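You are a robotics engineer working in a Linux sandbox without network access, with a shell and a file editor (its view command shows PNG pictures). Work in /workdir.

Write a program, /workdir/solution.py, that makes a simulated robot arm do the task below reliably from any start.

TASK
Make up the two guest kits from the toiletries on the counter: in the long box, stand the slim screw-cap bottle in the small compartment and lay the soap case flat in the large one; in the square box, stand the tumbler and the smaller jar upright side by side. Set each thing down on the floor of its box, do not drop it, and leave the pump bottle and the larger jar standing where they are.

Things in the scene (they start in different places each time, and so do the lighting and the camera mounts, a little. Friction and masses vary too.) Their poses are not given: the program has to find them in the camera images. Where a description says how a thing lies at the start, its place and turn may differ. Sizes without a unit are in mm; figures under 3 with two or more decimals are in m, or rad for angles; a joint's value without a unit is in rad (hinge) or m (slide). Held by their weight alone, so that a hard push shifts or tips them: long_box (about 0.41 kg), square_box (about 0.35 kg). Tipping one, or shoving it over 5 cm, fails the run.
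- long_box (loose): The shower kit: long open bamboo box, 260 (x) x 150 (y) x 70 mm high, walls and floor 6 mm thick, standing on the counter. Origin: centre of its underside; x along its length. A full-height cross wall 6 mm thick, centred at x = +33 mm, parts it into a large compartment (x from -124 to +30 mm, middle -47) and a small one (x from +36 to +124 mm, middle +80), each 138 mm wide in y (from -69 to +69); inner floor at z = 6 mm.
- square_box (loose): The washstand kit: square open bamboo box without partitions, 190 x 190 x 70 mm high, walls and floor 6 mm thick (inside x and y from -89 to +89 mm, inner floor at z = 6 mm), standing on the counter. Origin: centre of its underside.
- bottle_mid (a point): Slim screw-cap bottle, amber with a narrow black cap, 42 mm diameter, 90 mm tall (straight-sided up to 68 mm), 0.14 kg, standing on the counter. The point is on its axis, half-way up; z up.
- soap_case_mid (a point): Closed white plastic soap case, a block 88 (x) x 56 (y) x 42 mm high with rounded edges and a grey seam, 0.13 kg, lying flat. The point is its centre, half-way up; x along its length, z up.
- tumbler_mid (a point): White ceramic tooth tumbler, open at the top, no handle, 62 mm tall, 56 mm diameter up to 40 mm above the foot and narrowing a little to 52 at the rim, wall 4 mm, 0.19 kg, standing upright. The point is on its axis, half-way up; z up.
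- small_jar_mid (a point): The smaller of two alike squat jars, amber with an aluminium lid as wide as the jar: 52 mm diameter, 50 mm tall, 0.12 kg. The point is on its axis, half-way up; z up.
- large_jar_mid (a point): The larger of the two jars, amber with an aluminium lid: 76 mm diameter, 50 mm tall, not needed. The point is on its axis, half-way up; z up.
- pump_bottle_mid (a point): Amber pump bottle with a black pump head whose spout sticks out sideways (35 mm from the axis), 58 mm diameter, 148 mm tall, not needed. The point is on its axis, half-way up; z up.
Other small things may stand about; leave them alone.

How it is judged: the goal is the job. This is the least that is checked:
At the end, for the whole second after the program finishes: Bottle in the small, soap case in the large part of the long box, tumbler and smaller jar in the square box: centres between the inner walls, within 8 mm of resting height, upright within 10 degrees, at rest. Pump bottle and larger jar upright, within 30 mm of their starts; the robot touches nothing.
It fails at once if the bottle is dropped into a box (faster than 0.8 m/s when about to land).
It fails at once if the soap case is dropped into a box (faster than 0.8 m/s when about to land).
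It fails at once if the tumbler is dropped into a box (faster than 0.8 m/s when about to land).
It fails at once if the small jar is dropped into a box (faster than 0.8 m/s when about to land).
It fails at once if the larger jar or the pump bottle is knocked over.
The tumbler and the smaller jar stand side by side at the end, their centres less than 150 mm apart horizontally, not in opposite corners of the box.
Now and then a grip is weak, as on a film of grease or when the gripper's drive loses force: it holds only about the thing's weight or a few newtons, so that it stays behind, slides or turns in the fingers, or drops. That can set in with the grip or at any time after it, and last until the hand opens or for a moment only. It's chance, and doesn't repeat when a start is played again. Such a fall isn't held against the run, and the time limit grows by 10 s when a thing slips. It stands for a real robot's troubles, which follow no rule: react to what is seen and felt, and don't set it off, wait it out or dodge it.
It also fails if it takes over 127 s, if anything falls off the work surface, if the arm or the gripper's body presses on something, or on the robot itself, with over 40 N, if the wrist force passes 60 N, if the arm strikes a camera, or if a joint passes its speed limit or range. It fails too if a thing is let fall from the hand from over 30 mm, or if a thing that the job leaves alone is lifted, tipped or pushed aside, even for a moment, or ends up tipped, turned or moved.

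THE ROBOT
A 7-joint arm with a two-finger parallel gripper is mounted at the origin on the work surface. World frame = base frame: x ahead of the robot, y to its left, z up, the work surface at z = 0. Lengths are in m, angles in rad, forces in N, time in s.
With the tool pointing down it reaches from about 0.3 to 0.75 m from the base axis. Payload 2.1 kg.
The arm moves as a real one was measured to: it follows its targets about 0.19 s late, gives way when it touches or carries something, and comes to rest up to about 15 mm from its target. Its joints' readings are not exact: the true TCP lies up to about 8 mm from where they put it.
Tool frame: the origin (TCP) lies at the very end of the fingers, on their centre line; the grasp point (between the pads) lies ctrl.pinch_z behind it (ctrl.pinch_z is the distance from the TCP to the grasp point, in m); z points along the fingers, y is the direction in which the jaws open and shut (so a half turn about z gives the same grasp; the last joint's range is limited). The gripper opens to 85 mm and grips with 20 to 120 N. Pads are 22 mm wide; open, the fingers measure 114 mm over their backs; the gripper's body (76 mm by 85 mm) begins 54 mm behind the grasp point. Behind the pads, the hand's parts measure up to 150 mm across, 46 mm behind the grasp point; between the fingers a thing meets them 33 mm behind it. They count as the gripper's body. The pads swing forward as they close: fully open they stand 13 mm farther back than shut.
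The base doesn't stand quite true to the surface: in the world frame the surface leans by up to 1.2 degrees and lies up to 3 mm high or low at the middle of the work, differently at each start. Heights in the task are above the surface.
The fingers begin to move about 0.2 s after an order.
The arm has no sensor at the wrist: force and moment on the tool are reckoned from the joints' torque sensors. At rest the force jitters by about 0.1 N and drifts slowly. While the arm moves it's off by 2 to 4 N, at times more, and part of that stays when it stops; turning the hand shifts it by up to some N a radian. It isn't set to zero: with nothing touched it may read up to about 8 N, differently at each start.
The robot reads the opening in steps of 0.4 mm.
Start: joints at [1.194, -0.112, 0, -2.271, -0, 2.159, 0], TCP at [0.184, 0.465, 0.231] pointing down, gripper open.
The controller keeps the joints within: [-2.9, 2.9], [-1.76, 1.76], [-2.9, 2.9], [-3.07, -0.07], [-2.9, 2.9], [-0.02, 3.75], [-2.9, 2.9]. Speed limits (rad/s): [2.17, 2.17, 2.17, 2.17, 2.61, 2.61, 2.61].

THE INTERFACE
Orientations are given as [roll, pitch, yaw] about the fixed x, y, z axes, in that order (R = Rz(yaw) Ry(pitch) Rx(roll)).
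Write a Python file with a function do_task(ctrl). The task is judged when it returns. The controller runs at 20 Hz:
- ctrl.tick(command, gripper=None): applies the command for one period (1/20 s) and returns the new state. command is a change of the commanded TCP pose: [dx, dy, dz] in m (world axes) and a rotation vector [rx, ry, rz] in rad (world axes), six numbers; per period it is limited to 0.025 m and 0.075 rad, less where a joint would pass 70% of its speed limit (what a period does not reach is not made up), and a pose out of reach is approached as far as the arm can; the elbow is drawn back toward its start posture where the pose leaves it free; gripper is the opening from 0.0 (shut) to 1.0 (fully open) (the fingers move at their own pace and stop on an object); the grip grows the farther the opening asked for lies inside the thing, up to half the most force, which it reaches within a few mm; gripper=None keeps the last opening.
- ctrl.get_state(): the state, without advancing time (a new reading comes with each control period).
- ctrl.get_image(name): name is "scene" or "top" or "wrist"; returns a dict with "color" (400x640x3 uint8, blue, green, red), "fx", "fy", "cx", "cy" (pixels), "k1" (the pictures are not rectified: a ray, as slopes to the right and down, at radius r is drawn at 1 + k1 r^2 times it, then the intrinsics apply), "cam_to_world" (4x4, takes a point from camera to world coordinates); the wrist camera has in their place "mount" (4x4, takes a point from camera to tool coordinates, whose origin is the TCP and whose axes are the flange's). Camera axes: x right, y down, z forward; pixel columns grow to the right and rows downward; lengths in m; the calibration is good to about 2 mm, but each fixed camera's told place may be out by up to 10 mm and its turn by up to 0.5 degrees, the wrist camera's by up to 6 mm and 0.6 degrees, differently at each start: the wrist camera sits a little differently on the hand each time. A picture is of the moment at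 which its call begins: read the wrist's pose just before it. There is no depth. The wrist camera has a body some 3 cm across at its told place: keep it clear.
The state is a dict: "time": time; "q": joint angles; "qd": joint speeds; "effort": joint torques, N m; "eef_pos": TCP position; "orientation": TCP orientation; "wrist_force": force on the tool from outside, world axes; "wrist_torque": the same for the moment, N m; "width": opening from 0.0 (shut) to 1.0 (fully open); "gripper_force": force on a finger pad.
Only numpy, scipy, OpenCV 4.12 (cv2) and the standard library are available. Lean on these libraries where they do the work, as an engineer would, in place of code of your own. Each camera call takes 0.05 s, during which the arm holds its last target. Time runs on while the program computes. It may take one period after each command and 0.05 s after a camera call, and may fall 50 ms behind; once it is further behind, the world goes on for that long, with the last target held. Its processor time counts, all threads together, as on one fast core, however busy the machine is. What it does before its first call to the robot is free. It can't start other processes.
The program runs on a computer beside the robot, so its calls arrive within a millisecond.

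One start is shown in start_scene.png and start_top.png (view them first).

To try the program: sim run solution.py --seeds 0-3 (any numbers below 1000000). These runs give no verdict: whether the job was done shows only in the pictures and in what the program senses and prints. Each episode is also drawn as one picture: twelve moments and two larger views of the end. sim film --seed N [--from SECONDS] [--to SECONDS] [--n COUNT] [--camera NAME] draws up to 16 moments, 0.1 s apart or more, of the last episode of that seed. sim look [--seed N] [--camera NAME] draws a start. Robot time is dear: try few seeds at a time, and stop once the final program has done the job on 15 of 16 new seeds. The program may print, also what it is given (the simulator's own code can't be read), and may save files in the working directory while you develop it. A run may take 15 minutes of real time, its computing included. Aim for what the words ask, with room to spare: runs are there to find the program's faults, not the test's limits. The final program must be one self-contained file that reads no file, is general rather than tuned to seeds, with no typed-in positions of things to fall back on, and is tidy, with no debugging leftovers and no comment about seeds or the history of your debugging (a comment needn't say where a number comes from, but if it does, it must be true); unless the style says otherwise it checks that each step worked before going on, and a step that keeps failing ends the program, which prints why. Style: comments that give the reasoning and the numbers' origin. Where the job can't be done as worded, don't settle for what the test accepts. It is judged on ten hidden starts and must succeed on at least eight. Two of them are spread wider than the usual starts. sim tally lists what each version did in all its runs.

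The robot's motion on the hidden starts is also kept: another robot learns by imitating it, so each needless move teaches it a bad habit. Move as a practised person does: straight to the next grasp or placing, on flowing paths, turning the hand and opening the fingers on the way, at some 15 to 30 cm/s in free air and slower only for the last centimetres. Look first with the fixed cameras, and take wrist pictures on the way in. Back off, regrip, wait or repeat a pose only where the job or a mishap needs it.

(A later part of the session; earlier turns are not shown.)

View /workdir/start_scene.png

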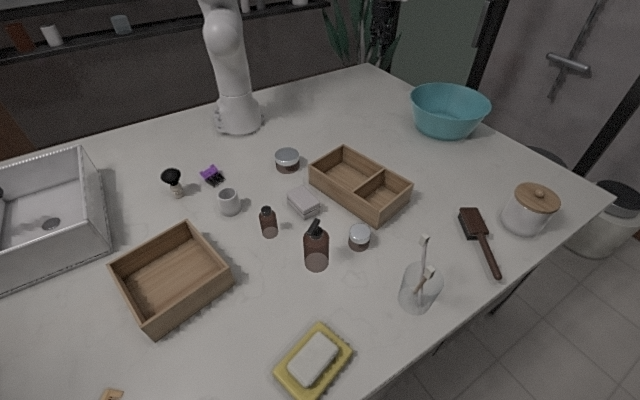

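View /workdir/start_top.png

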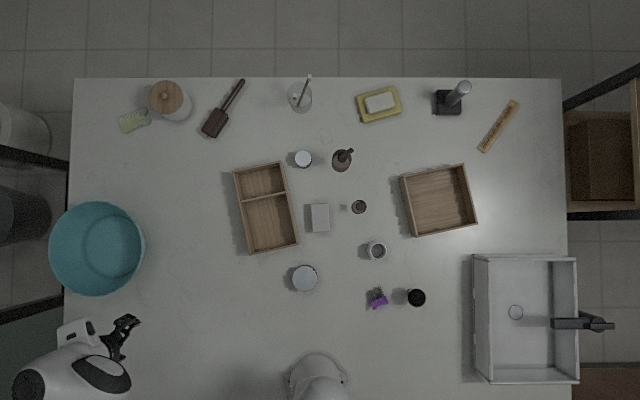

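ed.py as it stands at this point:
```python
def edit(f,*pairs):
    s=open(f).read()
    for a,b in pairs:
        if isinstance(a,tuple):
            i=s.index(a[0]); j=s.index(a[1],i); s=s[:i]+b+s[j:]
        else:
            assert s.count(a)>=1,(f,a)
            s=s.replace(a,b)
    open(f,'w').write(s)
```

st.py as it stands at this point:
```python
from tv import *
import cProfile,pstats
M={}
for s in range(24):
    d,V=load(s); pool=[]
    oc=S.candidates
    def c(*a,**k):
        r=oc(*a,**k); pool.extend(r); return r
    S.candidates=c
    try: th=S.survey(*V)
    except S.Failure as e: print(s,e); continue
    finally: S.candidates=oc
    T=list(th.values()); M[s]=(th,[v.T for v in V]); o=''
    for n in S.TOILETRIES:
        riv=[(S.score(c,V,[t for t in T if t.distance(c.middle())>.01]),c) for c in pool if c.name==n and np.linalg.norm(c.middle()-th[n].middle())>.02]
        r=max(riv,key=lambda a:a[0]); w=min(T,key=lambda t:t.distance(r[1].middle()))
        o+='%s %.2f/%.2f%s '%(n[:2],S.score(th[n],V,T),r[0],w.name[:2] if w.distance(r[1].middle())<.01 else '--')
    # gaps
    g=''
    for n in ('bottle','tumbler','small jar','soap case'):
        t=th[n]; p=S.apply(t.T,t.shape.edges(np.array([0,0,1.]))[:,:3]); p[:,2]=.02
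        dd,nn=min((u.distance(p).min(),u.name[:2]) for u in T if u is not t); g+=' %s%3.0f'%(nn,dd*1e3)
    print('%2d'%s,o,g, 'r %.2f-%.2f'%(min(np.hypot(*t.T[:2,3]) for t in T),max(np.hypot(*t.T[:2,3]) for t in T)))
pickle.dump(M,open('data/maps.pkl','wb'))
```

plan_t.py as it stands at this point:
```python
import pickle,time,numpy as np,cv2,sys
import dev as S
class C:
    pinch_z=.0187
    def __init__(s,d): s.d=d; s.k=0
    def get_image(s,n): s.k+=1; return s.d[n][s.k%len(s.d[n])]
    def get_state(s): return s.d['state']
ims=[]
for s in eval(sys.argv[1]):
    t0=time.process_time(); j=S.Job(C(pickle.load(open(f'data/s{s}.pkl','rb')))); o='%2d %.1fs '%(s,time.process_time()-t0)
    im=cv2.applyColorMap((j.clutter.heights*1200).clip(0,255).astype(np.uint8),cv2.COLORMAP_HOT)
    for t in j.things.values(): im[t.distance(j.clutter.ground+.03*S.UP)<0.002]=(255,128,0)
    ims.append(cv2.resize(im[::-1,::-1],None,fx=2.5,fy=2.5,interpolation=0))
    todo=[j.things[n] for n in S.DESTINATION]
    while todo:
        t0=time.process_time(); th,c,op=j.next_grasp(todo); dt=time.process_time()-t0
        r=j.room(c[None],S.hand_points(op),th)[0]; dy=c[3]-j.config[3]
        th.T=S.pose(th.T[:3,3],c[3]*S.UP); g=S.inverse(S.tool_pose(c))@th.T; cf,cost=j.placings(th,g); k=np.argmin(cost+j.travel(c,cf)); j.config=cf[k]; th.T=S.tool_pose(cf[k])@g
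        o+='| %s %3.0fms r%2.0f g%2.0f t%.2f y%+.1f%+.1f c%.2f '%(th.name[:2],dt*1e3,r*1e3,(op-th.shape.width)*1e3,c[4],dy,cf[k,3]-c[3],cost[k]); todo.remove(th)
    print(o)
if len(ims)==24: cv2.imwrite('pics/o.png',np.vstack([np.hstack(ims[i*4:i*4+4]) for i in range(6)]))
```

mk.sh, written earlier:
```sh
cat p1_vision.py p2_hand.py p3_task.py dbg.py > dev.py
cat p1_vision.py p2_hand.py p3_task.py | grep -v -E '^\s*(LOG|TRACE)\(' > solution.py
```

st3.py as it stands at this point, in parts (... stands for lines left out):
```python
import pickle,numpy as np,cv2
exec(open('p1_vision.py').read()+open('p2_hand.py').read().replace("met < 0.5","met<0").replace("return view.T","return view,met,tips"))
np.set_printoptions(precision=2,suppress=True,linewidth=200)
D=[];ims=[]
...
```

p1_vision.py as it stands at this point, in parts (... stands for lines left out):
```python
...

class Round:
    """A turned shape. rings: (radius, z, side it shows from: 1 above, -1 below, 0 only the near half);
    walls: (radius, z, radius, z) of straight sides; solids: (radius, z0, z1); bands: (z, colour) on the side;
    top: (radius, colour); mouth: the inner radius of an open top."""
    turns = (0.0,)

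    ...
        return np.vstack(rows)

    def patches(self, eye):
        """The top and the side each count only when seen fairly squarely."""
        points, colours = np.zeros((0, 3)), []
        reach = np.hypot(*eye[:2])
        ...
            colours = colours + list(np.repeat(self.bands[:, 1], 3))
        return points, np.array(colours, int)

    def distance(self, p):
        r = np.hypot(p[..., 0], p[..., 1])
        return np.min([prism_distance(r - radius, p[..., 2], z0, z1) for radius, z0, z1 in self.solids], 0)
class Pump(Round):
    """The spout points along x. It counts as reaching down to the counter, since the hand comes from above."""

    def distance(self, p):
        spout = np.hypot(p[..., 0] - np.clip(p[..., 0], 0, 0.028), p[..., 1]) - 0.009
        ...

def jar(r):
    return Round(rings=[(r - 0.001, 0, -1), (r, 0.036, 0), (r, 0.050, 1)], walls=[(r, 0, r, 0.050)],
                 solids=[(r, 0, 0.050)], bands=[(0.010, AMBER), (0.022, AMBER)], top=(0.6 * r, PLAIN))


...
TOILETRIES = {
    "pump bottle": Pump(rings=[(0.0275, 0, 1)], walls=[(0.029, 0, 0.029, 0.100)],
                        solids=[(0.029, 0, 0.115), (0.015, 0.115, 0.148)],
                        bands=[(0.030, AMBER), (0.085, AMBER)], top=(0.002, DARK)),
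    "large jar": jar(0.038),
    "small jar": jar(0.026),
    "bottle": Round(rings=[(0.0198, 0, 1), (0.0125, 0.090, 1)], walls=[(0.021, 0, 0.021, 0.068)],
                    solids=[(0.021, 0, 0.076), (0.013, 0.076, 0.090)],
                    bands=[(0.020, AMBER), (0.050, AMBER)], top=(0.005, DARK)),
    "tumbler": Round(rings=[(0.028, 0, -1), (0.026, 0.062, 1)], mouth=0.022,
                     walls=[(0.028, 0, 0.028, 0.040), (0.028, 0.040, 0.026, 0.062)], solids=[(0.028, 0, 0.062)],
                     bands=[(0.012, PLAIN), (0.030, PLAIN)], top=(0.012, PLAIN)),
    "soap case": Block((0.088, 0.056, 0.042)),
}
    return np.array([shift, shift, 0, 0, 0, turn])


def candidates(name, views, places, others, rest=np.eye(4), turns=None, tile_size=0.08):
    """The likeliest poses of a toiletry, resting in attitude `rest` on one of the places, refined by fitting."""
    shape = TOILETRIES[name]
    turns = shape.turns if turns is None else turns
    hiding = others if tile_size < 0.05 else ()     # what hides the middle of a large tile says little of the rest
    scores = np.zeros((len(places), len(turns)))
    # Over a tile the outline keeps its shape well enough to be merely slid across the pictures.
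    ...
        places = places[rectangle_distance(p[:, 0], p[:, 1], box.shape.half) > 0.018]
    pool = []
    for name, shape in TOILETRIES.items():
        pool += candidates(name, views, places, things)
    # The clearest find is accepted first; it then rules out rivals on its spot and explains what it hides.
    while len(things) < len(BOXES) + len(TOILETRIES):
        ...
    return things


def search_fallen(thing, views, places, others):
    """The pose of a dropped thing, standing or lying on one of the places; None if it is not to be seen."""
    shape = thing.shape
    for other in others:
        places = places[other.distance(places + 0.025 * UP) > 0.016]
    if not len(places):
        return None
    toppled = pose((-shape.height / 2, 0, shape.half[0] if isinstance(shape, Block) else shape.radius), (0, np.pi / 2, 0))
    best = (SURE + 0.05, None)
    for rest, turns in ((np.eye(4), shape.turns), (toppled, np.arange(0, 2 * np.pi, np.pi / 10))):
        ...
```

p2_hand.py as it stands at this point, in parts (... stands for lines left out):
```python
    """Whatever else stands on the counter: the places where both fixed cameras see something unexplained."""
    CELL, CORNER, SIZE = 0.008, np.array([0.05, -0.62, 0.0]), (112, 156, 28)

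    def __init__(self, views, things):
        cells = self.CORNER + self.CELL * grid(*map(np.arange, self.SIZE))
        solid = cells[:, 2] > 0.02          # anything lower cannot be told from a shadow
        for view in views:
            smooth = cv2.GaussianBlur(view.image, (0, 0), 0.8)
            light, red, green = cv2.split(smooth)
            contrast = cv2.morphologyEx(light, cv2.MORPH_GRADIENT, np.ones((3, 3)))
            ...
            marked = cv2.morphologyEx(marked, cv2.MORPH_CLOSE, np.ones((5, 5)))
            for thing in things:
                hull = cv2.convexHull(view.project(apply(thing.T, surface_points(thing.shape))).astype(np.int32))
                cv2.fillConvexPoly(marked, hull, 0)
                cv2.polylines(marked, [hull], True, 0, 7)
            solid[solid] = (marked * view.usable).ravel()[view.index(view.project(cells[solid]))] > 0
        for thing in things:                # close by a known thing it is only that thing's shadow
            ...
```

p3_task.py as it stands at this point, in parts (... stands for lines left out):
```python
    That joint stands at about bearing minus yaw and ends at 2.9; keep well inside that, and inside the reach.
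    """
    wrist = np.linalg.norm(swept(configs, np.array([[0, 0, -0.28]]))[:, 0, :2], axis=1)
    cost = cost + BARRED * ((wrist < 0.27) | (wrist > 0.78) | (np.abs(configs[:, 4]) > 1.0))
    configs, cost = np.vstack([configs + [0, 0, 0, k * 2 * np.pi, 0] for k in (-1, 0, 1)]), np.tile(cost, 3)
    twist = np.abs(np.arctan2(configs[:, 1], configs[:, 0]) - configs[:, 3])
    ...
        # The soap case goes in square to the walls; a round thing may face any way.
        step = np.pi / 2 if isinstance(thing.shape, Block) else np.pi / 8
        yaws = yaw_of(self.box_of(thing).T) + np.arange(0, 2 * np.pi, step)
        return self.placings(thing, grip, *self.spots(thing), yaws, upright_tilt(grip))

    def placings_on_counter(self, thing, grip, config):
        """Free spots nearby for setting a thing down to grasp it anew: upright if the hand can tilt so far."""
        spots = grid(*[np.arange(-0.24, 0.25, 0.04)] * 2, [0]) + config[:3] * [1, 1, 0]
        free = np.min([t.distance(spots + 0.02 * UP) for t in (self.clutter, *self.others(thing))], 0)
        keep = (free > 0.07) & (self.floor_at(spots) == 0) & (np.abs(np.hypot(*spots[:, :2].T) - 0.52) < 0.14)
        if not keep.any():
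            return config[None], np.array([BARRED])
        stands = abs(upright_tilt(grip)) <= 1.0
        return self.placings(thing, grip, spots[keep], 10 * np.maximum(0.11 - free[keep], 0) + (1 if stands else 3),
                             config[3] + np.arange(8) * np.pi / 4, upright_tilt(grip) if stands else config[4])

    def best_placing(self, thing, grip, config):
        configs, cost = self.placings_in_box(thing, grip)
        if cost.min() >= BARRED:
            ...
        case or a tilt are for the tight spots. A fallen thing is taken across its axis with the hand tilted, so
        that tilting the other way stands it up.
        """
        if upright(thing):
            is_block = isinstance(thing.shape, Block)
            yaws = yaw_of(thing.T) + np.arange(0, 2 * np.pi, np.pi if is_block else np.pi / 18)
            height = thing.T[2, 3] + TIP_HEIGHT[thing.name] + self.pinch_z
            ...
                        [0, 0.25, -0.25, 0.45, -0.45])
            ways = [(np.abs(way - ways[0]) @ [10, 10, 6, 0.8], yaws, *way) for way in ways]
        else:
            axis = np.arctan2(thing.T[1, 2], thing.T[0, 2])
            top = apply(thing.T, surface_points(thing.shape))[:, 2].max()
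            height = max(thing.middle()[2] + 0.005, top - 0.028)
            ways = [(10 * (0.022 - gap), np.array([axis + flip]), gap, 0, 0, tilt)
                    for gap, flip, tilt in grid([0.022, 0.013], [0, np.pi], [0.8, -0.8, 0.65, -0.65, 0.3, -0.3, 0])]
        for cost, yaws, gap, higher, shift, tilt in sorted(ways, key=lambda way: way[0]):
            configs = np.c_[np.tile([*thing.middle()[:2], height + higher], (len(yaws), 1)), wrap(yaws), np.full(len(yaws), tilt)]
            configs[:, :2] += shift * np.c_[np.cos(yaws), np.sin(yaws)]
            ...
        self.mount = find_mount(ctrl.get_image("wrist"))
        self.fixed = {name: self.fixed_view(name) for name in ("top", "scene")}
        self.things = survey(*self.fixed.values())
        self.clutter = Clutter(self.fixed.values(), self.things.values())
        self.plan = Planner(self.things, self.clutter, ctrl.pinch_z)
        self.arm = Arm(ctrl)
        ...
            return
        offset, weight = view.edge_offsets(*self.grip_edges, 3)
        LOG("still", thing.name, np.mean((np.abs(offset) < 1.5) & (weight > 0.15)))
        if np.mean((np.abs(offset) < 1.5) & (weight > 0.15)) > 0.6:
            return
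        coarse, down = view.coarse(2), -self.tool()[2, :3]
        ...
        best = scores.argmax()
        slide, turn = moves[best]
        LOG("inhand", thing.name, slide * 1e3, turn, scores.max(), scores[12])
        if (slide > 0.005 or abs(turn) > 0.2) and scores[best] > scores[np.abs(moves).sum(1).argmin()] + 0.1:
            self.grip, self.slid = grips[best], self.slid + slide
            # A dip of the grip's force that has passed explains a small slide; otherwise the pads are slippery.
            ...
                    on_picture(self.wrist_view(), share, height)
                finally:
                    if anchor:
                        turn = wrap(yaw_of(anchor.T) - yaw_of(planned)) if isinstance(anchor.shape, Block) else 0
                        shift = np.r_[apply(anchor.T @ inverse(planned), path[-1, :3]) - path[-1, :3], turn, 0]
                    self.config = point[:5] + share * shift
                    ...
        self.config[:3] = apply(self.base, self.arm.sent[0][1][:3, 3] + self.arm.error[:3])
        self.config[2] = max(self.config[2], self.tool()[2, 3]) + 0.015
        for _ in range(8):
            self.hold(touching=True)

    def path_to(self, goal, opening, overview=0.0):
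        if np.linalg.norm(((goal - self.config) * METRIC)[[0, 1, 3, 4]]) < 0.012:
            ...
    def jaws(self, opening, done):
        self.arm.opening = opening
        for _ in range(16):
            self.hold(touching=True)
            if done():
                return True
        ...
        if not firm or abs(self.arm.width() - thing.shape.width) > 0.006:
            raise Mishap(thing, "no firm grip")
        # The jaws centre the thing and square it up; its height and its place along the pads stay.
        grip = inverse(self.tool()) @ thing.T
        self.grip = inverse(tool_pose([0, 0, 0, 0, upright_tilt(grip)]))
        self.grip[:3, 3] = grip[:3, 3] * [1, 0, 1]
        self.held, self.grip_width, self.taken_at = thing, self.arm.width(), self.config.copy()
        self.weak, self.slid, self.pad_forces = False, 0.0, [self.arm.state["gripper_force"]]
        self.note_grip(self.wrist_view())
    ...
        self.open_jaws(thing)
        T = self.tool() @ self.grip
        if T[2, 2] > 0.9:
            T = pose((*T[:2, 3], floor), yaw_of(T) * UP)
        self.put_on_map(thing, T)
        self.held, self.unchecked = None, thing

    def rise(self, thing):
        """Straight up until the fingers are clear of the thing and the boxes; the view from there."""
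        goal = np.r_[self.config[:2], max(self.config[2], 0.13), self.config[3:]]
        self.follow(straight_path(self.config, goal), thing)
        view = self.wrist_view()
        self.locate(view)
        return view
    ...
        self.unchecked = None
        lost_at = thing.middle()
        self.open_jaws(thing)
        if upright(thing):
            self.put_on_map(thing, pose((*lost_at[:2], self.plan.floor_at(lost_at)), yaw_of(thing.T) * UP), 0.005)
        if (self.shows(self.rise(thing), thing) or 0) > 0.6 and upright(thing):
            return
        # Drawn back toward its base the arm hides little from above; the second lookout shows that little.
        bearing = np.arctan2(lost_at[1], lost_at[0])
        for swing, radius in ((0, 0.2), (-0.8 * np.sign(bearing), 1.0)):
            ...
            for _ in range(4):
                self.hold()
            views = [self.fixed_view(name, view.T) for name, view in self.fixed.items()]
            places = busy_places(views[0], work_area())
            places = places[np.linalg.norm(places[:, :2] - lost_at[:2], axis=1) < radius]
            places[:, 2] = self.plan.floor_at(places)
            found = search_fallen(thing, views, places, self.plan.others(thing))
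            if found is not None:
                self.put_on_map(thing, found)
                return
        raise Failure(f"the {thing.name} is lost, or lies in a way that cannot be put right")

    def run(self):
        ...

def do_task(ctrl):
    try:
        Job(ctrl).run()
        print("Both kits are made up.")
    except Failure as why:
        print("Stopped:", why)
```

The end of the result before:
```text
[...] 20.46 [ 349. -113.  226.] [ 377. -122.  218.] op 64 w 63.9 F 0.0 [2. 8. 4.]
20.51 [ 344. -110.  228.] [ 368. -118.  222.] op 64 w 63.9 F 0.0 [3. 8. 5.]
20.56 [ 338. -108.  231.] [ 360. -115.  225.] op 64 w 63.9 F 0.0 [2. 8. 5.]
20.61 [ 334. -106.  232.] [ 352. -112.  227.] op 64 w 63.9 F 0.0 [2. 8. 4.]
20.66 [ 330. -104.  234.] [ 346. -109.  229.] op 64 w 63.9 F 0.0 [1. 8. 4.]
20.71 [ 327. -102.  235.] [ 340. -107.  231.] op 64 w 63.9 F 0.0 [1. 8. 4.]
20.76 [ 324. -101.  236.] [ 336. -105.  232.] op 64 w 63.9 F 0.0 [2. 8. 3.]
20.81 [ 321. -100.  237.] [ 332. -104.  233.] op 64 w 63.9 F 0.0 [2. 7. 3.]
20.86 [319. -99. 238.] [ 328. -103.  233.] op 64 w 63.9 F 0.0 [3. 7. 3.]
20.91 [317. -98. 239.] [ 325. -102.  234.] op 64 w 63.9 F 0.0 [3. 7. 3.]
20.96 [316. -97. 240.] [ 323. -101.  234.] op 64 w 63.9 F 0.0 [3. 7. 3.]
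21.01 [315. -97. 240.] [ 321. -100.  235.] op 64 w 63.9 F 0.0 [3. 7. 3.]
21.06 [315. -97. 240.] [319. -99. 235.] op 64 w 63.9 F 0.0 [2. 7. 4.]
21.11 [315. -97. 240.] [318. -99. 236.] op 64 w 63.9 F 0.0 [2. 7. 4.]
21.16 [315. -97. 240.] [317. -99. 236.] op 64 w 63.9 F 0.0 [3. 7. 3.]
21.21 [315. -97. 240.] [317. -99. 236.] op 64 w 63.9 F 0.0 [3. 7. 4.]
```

```bash
cd /workdir; python3 - <<'E'
from ed import edit
edit('p1_vision.py',
("bands: (z, colour) on the side;\n    top: (radius, colour); mouth: the inner radius of an open top.","bands: (radius, z, colour) round\n    the side; top: (radius, colour); mouth: the inner radius of an open top."),
(('        """The top and the side each','    def distance(self, p):'),'''        """The ends and the side each count only when seen fairly squarely."""
        rows = np.zeros((0, 4))
        reach = np.hypot(*eye[:2])
        if abs(eye[2]) > 0.3 * reach:
            r, z, colour = (self.top[0], self.height, self.top[1]) if eye[2] > 0 else (0.012, 0, self.bands[0, 2])
            rows = np.c_[r * circle(5) + z * UP, [colour] * 5]
        if reach > 0.5 * abs(eye[2]):
            r, z, colour = np.repeat(self.bands, 3, 0).T
            a = np.arctan2(eye[1], eye[0]) + np.tile([-0.6, 0, 0.6], len(self.bands))
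            rows = np.vstack([rows, np.c_[r * np.cos(a), r * np.sin(a), z, colour]])
        return rows[:, :3], rows[:, 3].astype(int)

'''),
("bands=[(0.010, AMBER), (0.022, AMBER)], top=(0.6 * r, PLAIN))","top=(0.6 * r, PLAIN),\n                 bands=[(r, 0.010, AMBER), (r, 0.022, AMBER), (r, 0.044, PLAIN)])"),
("bands=[(0.030, AMBER), (0.085, AMBER)]","bands=[(0.029, 0.030, AMBER), (0.029, 0.085, AMBER)]"),
("walls=[(0.021, 0, 0.021, 0.068)],\n","\n                    walls=[(0.021, 0, 0.021, 0.068), (0.013, 0.077, 0.013, 0.090)],\n"),
("(0.0125, 0.090, 1)], \n","(0.0125, 0.090, 1)],\n"),
("(0.013, 0.076, 0.090)],\n                    bands=[(0.020, AMBER), (0.050, AMBER)], top=(0.005, DARK)),","(0.013, 0.076, 0.090)], top=(0.005, DARK),\n                    bands=[(0.021, 0.020, AMBER), (0.021, 0.050, AMBER), (0.013, 0.083, DARK)]),"),
("bands=[(0.012, PLAIN), (0.030, PLAIN)]","bands=[(0.028, 0.012, PLAIN), (0.028, 0.030, PLAIN)]"),
("    turns = shape.turns if turns is None else turns\n",""),
("def candidates(name, views, places, others, rest=np.eye(4), turns=None, tile_size=0.08):","def candidates(name, views, places, others, rest, turns, tile_size):"),
("pool += candidates(name, views, places, things)","pool += candidates(name, views, places, things, np.eye(4), shape.turns, tile_size=0.08)"),
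(("def search_fallen","    shape = thing.shape"),'''def search_dropped(thing, views, places, others, upright_only=False):
    """The pose of a dropped thing on one of the places, standing or not; None if it is not to be seen."""
'''),
(("    toppled = pose","            LOG"),'''    side = shape.half[0] if isinstance(shape, Block) else shape.radius
    attitudes = [(np.eye(4), shape.turns),
                 (pose((-shape.height / 2, 0, side), (0, np.pi / 2, 0)), np.arange(0, 2 * np.pi, np.pi / 10))]
    if isinstance(shape, Round):        # upside down; the soap case looks the same either way
        attitudes.append((pose(shape.height * UP, (0, np.pi, 0)), shape.turns))
    best = (SURE + 0.05, None)
    for rest, turns in attitudes[:1 if upright_only else None]:
        for found in candidates(thing.name, views, places, others, rest, turns, tile_size=0.03 if upright_only else 0.045):
'''),
)
edit('p2_hand.py',
("        for view in views:\n            smooth","        for view, hidden_counts in ((top, 0), (scene, 1)):      # what a known thing hides from the side may be there\n            smooth"),
("def __init__(self, views, things):\n        cells","def __init__(self, top, scene, things):\n        cells"),
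("cv2.fillConvexPoly(marked, hull, 0)","cv2.fillConvexPoly(marked, hull, hidden_counts)"),("True, 0, 7)","True, hidden_counts, 7)"))
edit('p3_task.py',
("Clutter(self.fixed.values(), ","Clutter(*self.fixed.values(), "),
("cost = cost + BARRED * ((wrist < 0.27) | (wrist > 0.78) | (np.abs(configs[:, 4]) > 1.0))","cost = cost + 10 * np.maximum(wrist - 0.75, 0) + BARRED * ((wrist < 0.27) | (wrist > 0.79))"),
("        return self.placings(thing, grip, *self.spots(thing), yaws, upright_tilt(grip))",
 "        spots, cost = self.spots(thing)\n        tilt = upright_tilt(grip)       # a steeply tilted hand does not go into a box\n        return self.placings(thing, grip, spots, cost + BARRED * (abs(tilt) > 0.55), yaws, tilt)"),
("setting a thing down to grasp it anew: upright if the hand can tilt so far.","setting a thing down to grasp it anew, as near upright as a tilt of 1 rad allows."),
(("        stands = abs(","    def best_placing"),'''        tilt = upright_tilt(grip)
        quarters = np.ceil((abs(tilt) - 1.0) / (np.pi / 2)).clip(0)     # quarter turns that it will still lack
        return self.placings(thing, grip, spots[keep], 10 * np.maximum(0.11 - free[keep], 0) + 1 + 3 * quarters,
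                             config[3] + np.arange(8) * np.pi / 4, tilt - np.sign(tilt) * quarters * np.pi / 2)

'''),
("            axis = np.arctan2(thing.T[1, 2], thing.T[0, 2])\n","            lying = thing.T[2, 2] > -0.9\n            yaws = np.arctan2(thing.T[1, 2], thing.T[0, 2]) + np.arange(0, 2 * np.pi, np.pi if lying else np.pi / 6)\n"),
("""            ways = [(10 * (0.022 - gap), np.array([axis + flip]), gap, 0, 0, tilt)
                    for gap, flip, tilt in grid([0.022, 0.013], [0, np.pi], [0.8, -0.8, 0.65, -0.65, 0.3, -0.3, 0])]
""","""            ways = [(10 * (0.022 - gap), yaws[None, k], gap, 0, 0, tilt) for k in range(len(yaws))
                    for gap, tilt in grid([0.022, 0.013], [0.78, -0.78, 0.6, -0.6, 0.3, -0.3, 0])]
"""),
("(weight > 0.15)) > 0.6:","(weight > 0.15)) > 0.35:"),
("scores[best] > scores[np.abs(moves).sum(1).argmin()] + 0.1:","scores[best] > max(SURE, scores[np.abs(moves).sum(1).argmin()] + 0.16):"),
("turn = wrap(yaw_of(anchor.T) - yaw_of(planned)) if isinstance(anchor.shape, Block) else 0",
 "turn = difference(anchor.T, planned)[5] * (isinstance(anchor.shape, Block) or not upright(anchor))"),
("            self.hold(touching=True)\n            if done():","            self.hold(touching=self.arm.state[\"gripper_force\"] > 0)\n            if done():"),
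("""        self.grip[:3, 3] = grip[:3, 3] * [1, 0, 1]
""","""        self.grip[:3, 3] = apply(grip, middle) * [1, 0, 1] - self.grip[:3, :3] @ middle
"""),
("        grip = inverse(self.tool()) @ thing.T\n","        grip, middle = inverse(self.tool()) @ thing.T, UP * thing.shape.height / 2\n"),
("""            T = pose((*T[:2, 3], floor), yaw_of(T) * UP)
""","""            T = pose(T[:3, 3], yaw_of(T) * UP)
        T[2, 3] += floor - apply(T, surface_points(thing.shape))[:, 2].min()
"""),
(("        if upright(thing):\n            self.put_on_map","        # Drawn back"),'''        others = self.plan.others(thing)

        def places_within(radius, places):
            places = places[np.linalg.norm(places[:, :2] - lost_at[:2], axis=1) < radius]
            return places + self.plan.floor_at(places)[:, None] * UP

        thing.T = pose(-UP)             # off the map while the hand is being located
        view = self.rise(thing)
        found = search_dropped(thing, [view.coarse(4)], places_within(0.06, work_area()), others, upright_only=True)
        if found is not None:
            self.put_on_map(thing, found)
            self.locate(view)
            if (self.shows(view, thing) or 0) > 0.65:
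                return
        # It is somewhere near, which the way to the lookout must allow for.
        thing.T = pose(lost_at * [1, 1, 0])
'''),
(("            places = busy_places(views","            if found is not None:\n                self.put_on_map(thing, found)\n                return\n        raise"),
"            found = search_dropped(thing, views, places_within(radius, busy_places(views[0], work_area())), others)\n"),
("self.put_on_map(thing, found)\n                return\n        raise","self.put_on_map(thing, found, 0.005)\n                return\n        raise"),
("max(self.config[2], 0.13)","max(self.config[2], 0.14)"),
("""    try:
        Job(ctrl).run()
        print("Both kits are made up.")
    except Failure as why:
        print("Stopped:", why)
""","""    job = None
    try:
        job = Job(ctrl)
        job.run()
        print("Both kits are made up.")
    except Failure as why:
        print("Stopped:", why)
        if job and not job.held:
            job.rise(None)
"""),
("""        self.follow(straight_path(self.config, goal), thing)
""","""        self.follow(straight_path(self.config, goal), thing)
"""),
)
edit('p3_task.py',("    job = None\n    try:\n        job = Job(ctrl)\n        job.run()\n","    try:\n        Job(ctrl).run()\n"),("        if job and not job.held:\n            job.rise(None)\n",""))
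E
sh mk.sh; export OMP_NUM_THREADS=1; (cat p1_vision.py; echo "def LOG(*a): pass") > /dev/null; python3 st.py > a.txt & python3 plan_t.py "range(24)" | cut -c1-60; wait; cut -c1-96 a.txt
```

View /workdir/pics/o.png

```text
 0 3.0s | sm  31ms r16 g22 t0.00 y+0.4-0.2 c0.03 | bo   7ms 
 1 3.0s | sm   9ms r13 g22 t0.00 y+0.2+0.1 c0.00 | bo   3ms 
 2 2.9s | sm  29ms r25 g22 t0.00 y+0.0+0.0 c0.01 | bo   7ms 
 3 3.1s | tu  13ms r26 g22 t0.00 y+0.0+0.1 c0.00 | sm  19ms 
 4 3.1s | so  13ms r25 g22 t0.00 y+0.2-0.1 c0.05 | tu   7ms 
 5 2.9s | tu  15ms r32 g22 t0.00 y+0.0+0.0 c0.00 | sm  11ms 
 6 2.7s | bo   9ms r43 g22 t0.00 y-0.8-0.0 c0.00 | sm  54ms 
 7 2.9s | tu  12ms r54 g22 t0.00 y+0.0+0.2 c0.02 | sm   9ms 
 8 3.1s | tu   8ms r18 g22 t0.00 y-0.1+0.0 c0.02 | so   9ms 
 9 3.1s | tu  10ms r31 g22 t0.00 y+0.0+0.2 c0.02 | bo   3ms 
10 3.1s | bo   8ms r23 g22 t0.00 y-1.0-0.0 c0.00 | sm  63ms 
11 2.5s | bo   6ms r40 g22 t0.00 y-1.0-0.1 c0.00 | sm  13ms 
12 2.5s | bo   4ms r20 g22 t0.00 y-1.0-0.0 c0.00 | tu   7ms 
13 2.7s | tu  12ms r19 g22 t0.00 y+0.0+0.0 c0.00 | bo  15ms 
14 3.2s | bo   8ms r47 g22 t0.00 y-0.5-0.0 c0.00 | sm   8ms 
15 2.8s | bo   6ms r31 g22 t0.00 y-0.8-0.3 c0.00 | so   3ms 
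16 2.5s | tu  14ms r37 g22 t0.00 y+0.0+0.2 c0.02 | bo  13ms 
17 3.7s | sm  15ms r37 g22 t0.00 y+0.0+0.0 c0.04 | bo   5ms 
18 3.4s | sm  11ms r21 g22 t0.00 y+0.2+0.2 c0.00 | tu   8ms 
19 2.9s | bo  14ms r40 g22 t0.00 y-1.0-0.1 c0.00 | tu  33ms 
20 3.2s | tu   8ms r17 g22 t0.00 y+0.0+0.3 c0.02 | bo   8ms 
21 2.5s | bo   4ms r35 g22 t0.00 y-1.0-0.1 c0.00 | tu  87ms 
22 2.8s | sm   8ms r27 g22 t0.00 y+0.0+0.2 c0.01 | bo   4ms 
23 2.4s | so  13ms r50 g22 t0.00 y-0.5+0.6 c0.05 | tu  11ms 
 0 pu 0.63/0.06bo la 0.69/0.33tu sm 0.64/0.56tu bo 0.59/0.19pu tu 0.63/0.15-- so 0.47/0.38sm   s
 1 pu 0.59/0.14pu la 0.59/0.19sm sm 0.54/0.39tu bo 0.61/0.33pu tu 0.60/0.46-- so 0.55/0.32tu   t
 2 pu 0.66/0.04pu la 0.63/0.24sm sm 0.60/0.26tu bo 0.64/0.28pu tu 0.59/0.20so so 0.66/0.33so   p
 3 pu 0.75/0.09-- la 0.65/0.18sm sm 0.46/0.34la bo 0.62/0.39pu tu 0.52/0.26-- so 0.51/0.27sm   l
 4 pu 0.76/0.14pu la 0.69/0.20so sm 0.61/0.31la bo 0.63/0.25pu tu 0.59/0.24-- so 0.63/0.33so   p
 5 pu 0.69/0.11bo la 0.66/0.33sm sm 0.52/0.33la bo 0.59/0.25pu tu 0.64/0.27-- so 0.65/0.33tu   l
 6 pu 0.72/0.36pu la 0.57/0.22sm sm 0.59/0.31tu bo 0.60/0.31pu tu 0.56/0.23sm so 0.48/0.28sm   l
 7 pu 0.76/0.27pu la 0.65/0.16sm sm 0.55/0.27la bo 0.62/0.32pu tu 0.58/0.29-- so 0.55/0.34so   p
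 8 pu 0.75/0.19bo la 0.66/0.12tu sm 0.53/0.26tu bo 0.62/0.34pu tu 0.61/0.32-- so 0.54/0.31--   t
 9 pu 0.62/0.17bo la 0.69/0.30sm sm 0.59/0.34la bo 0.65/0.27pu tu 0.64/0.30-- so 0.60/0.36so   p
10 pu 0.67/0.04-- la 0.62/0.16sm sm 0.53/0.42tu bo 0.43/0.25-- tu 0.67/0.35-- so 0.61/0.41so   s
11 pu 0.75/0.11bo la 0.62/0.16tu sm 0.48/0.34tu bo 0.75/0.29pu tu 0.60/0.27-- so 0.55/0.31la   l
12 pu 0.77/0.18bo la 0.63/0.18sm sm 0.51/0.27la bo 0.56/0.34pu tu 0.56/0.20la so 0.49/0.32so   s
13 pu 0.70/0.09bo la 0.62/0.12so sm 0.56/0.31tu bo 0.65/0.26pu tu 0.60/0.31sm so 0.58/0.33so   t
14 pu 0.78/0.16-- la 0.72/0.20sm sm 0.59/0.33tu bo 0.62/0.36pu tu 0.59/0.34sm so 0.59/0.31sm   t
15 pu 0.71/0.12pu la 0.71/0.28sm sm 0.63/0.33la bo 0.71/0.28pu tu 0.59/0.26sm so 0.55/0.27la   p
16 pu 0.73/0.10bo la 0.55/0.20sm sm 0.57/0.28la bo 0.60/0.25pu tu 0.57/0.23sm so 0.49/0.33so   s
17 pu 0.71/0.11bo la 0.74/0.25sm sm 0.69/0.38la bo 0.63/0.35pu tu 0.62/0.25-- so 0.54/0.28la   s
18 pu 0.67/0.21pu la 0.60/0.27sm sm 0.50/0.29la bo 0.60/0.24pu tu 0.52/0.19-- so 0.52/0.32so   l
19 pu 0.71/0.17bo la 0.72/0.22sm sm 0.62/0.38la bo 0.67/0.32pu tu 0.62/0.31sm so 0.57/0.31la   s
20 pu 0.75/0.16pu la 0.59/0.26sm sm 0.57/0.39tu bo 0.62/0.26pu tu 0.60/0.29-- so 0.54/0.29la   p
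21 pu 0.75/0.18bo la 0.62/0.32sm sm 0.55/0.38la bo 0.69/0.29pu tu 0.54/0.31sm so 0.58/0.31la   l
22 pu 0.68/0.16bo la 0.67/0.20sm sm 0.57/0.33tu bo 0.67/0.32pu tu 0.60/0.25so so 0.54/0.36sm   s
23 pu 0.75/0.10pu la 0.65/0.26sm sm 0.63/0.33la bo 0.65/0.34pu tu 0.50/0.34sm so 0.49/0.28sm   s
```

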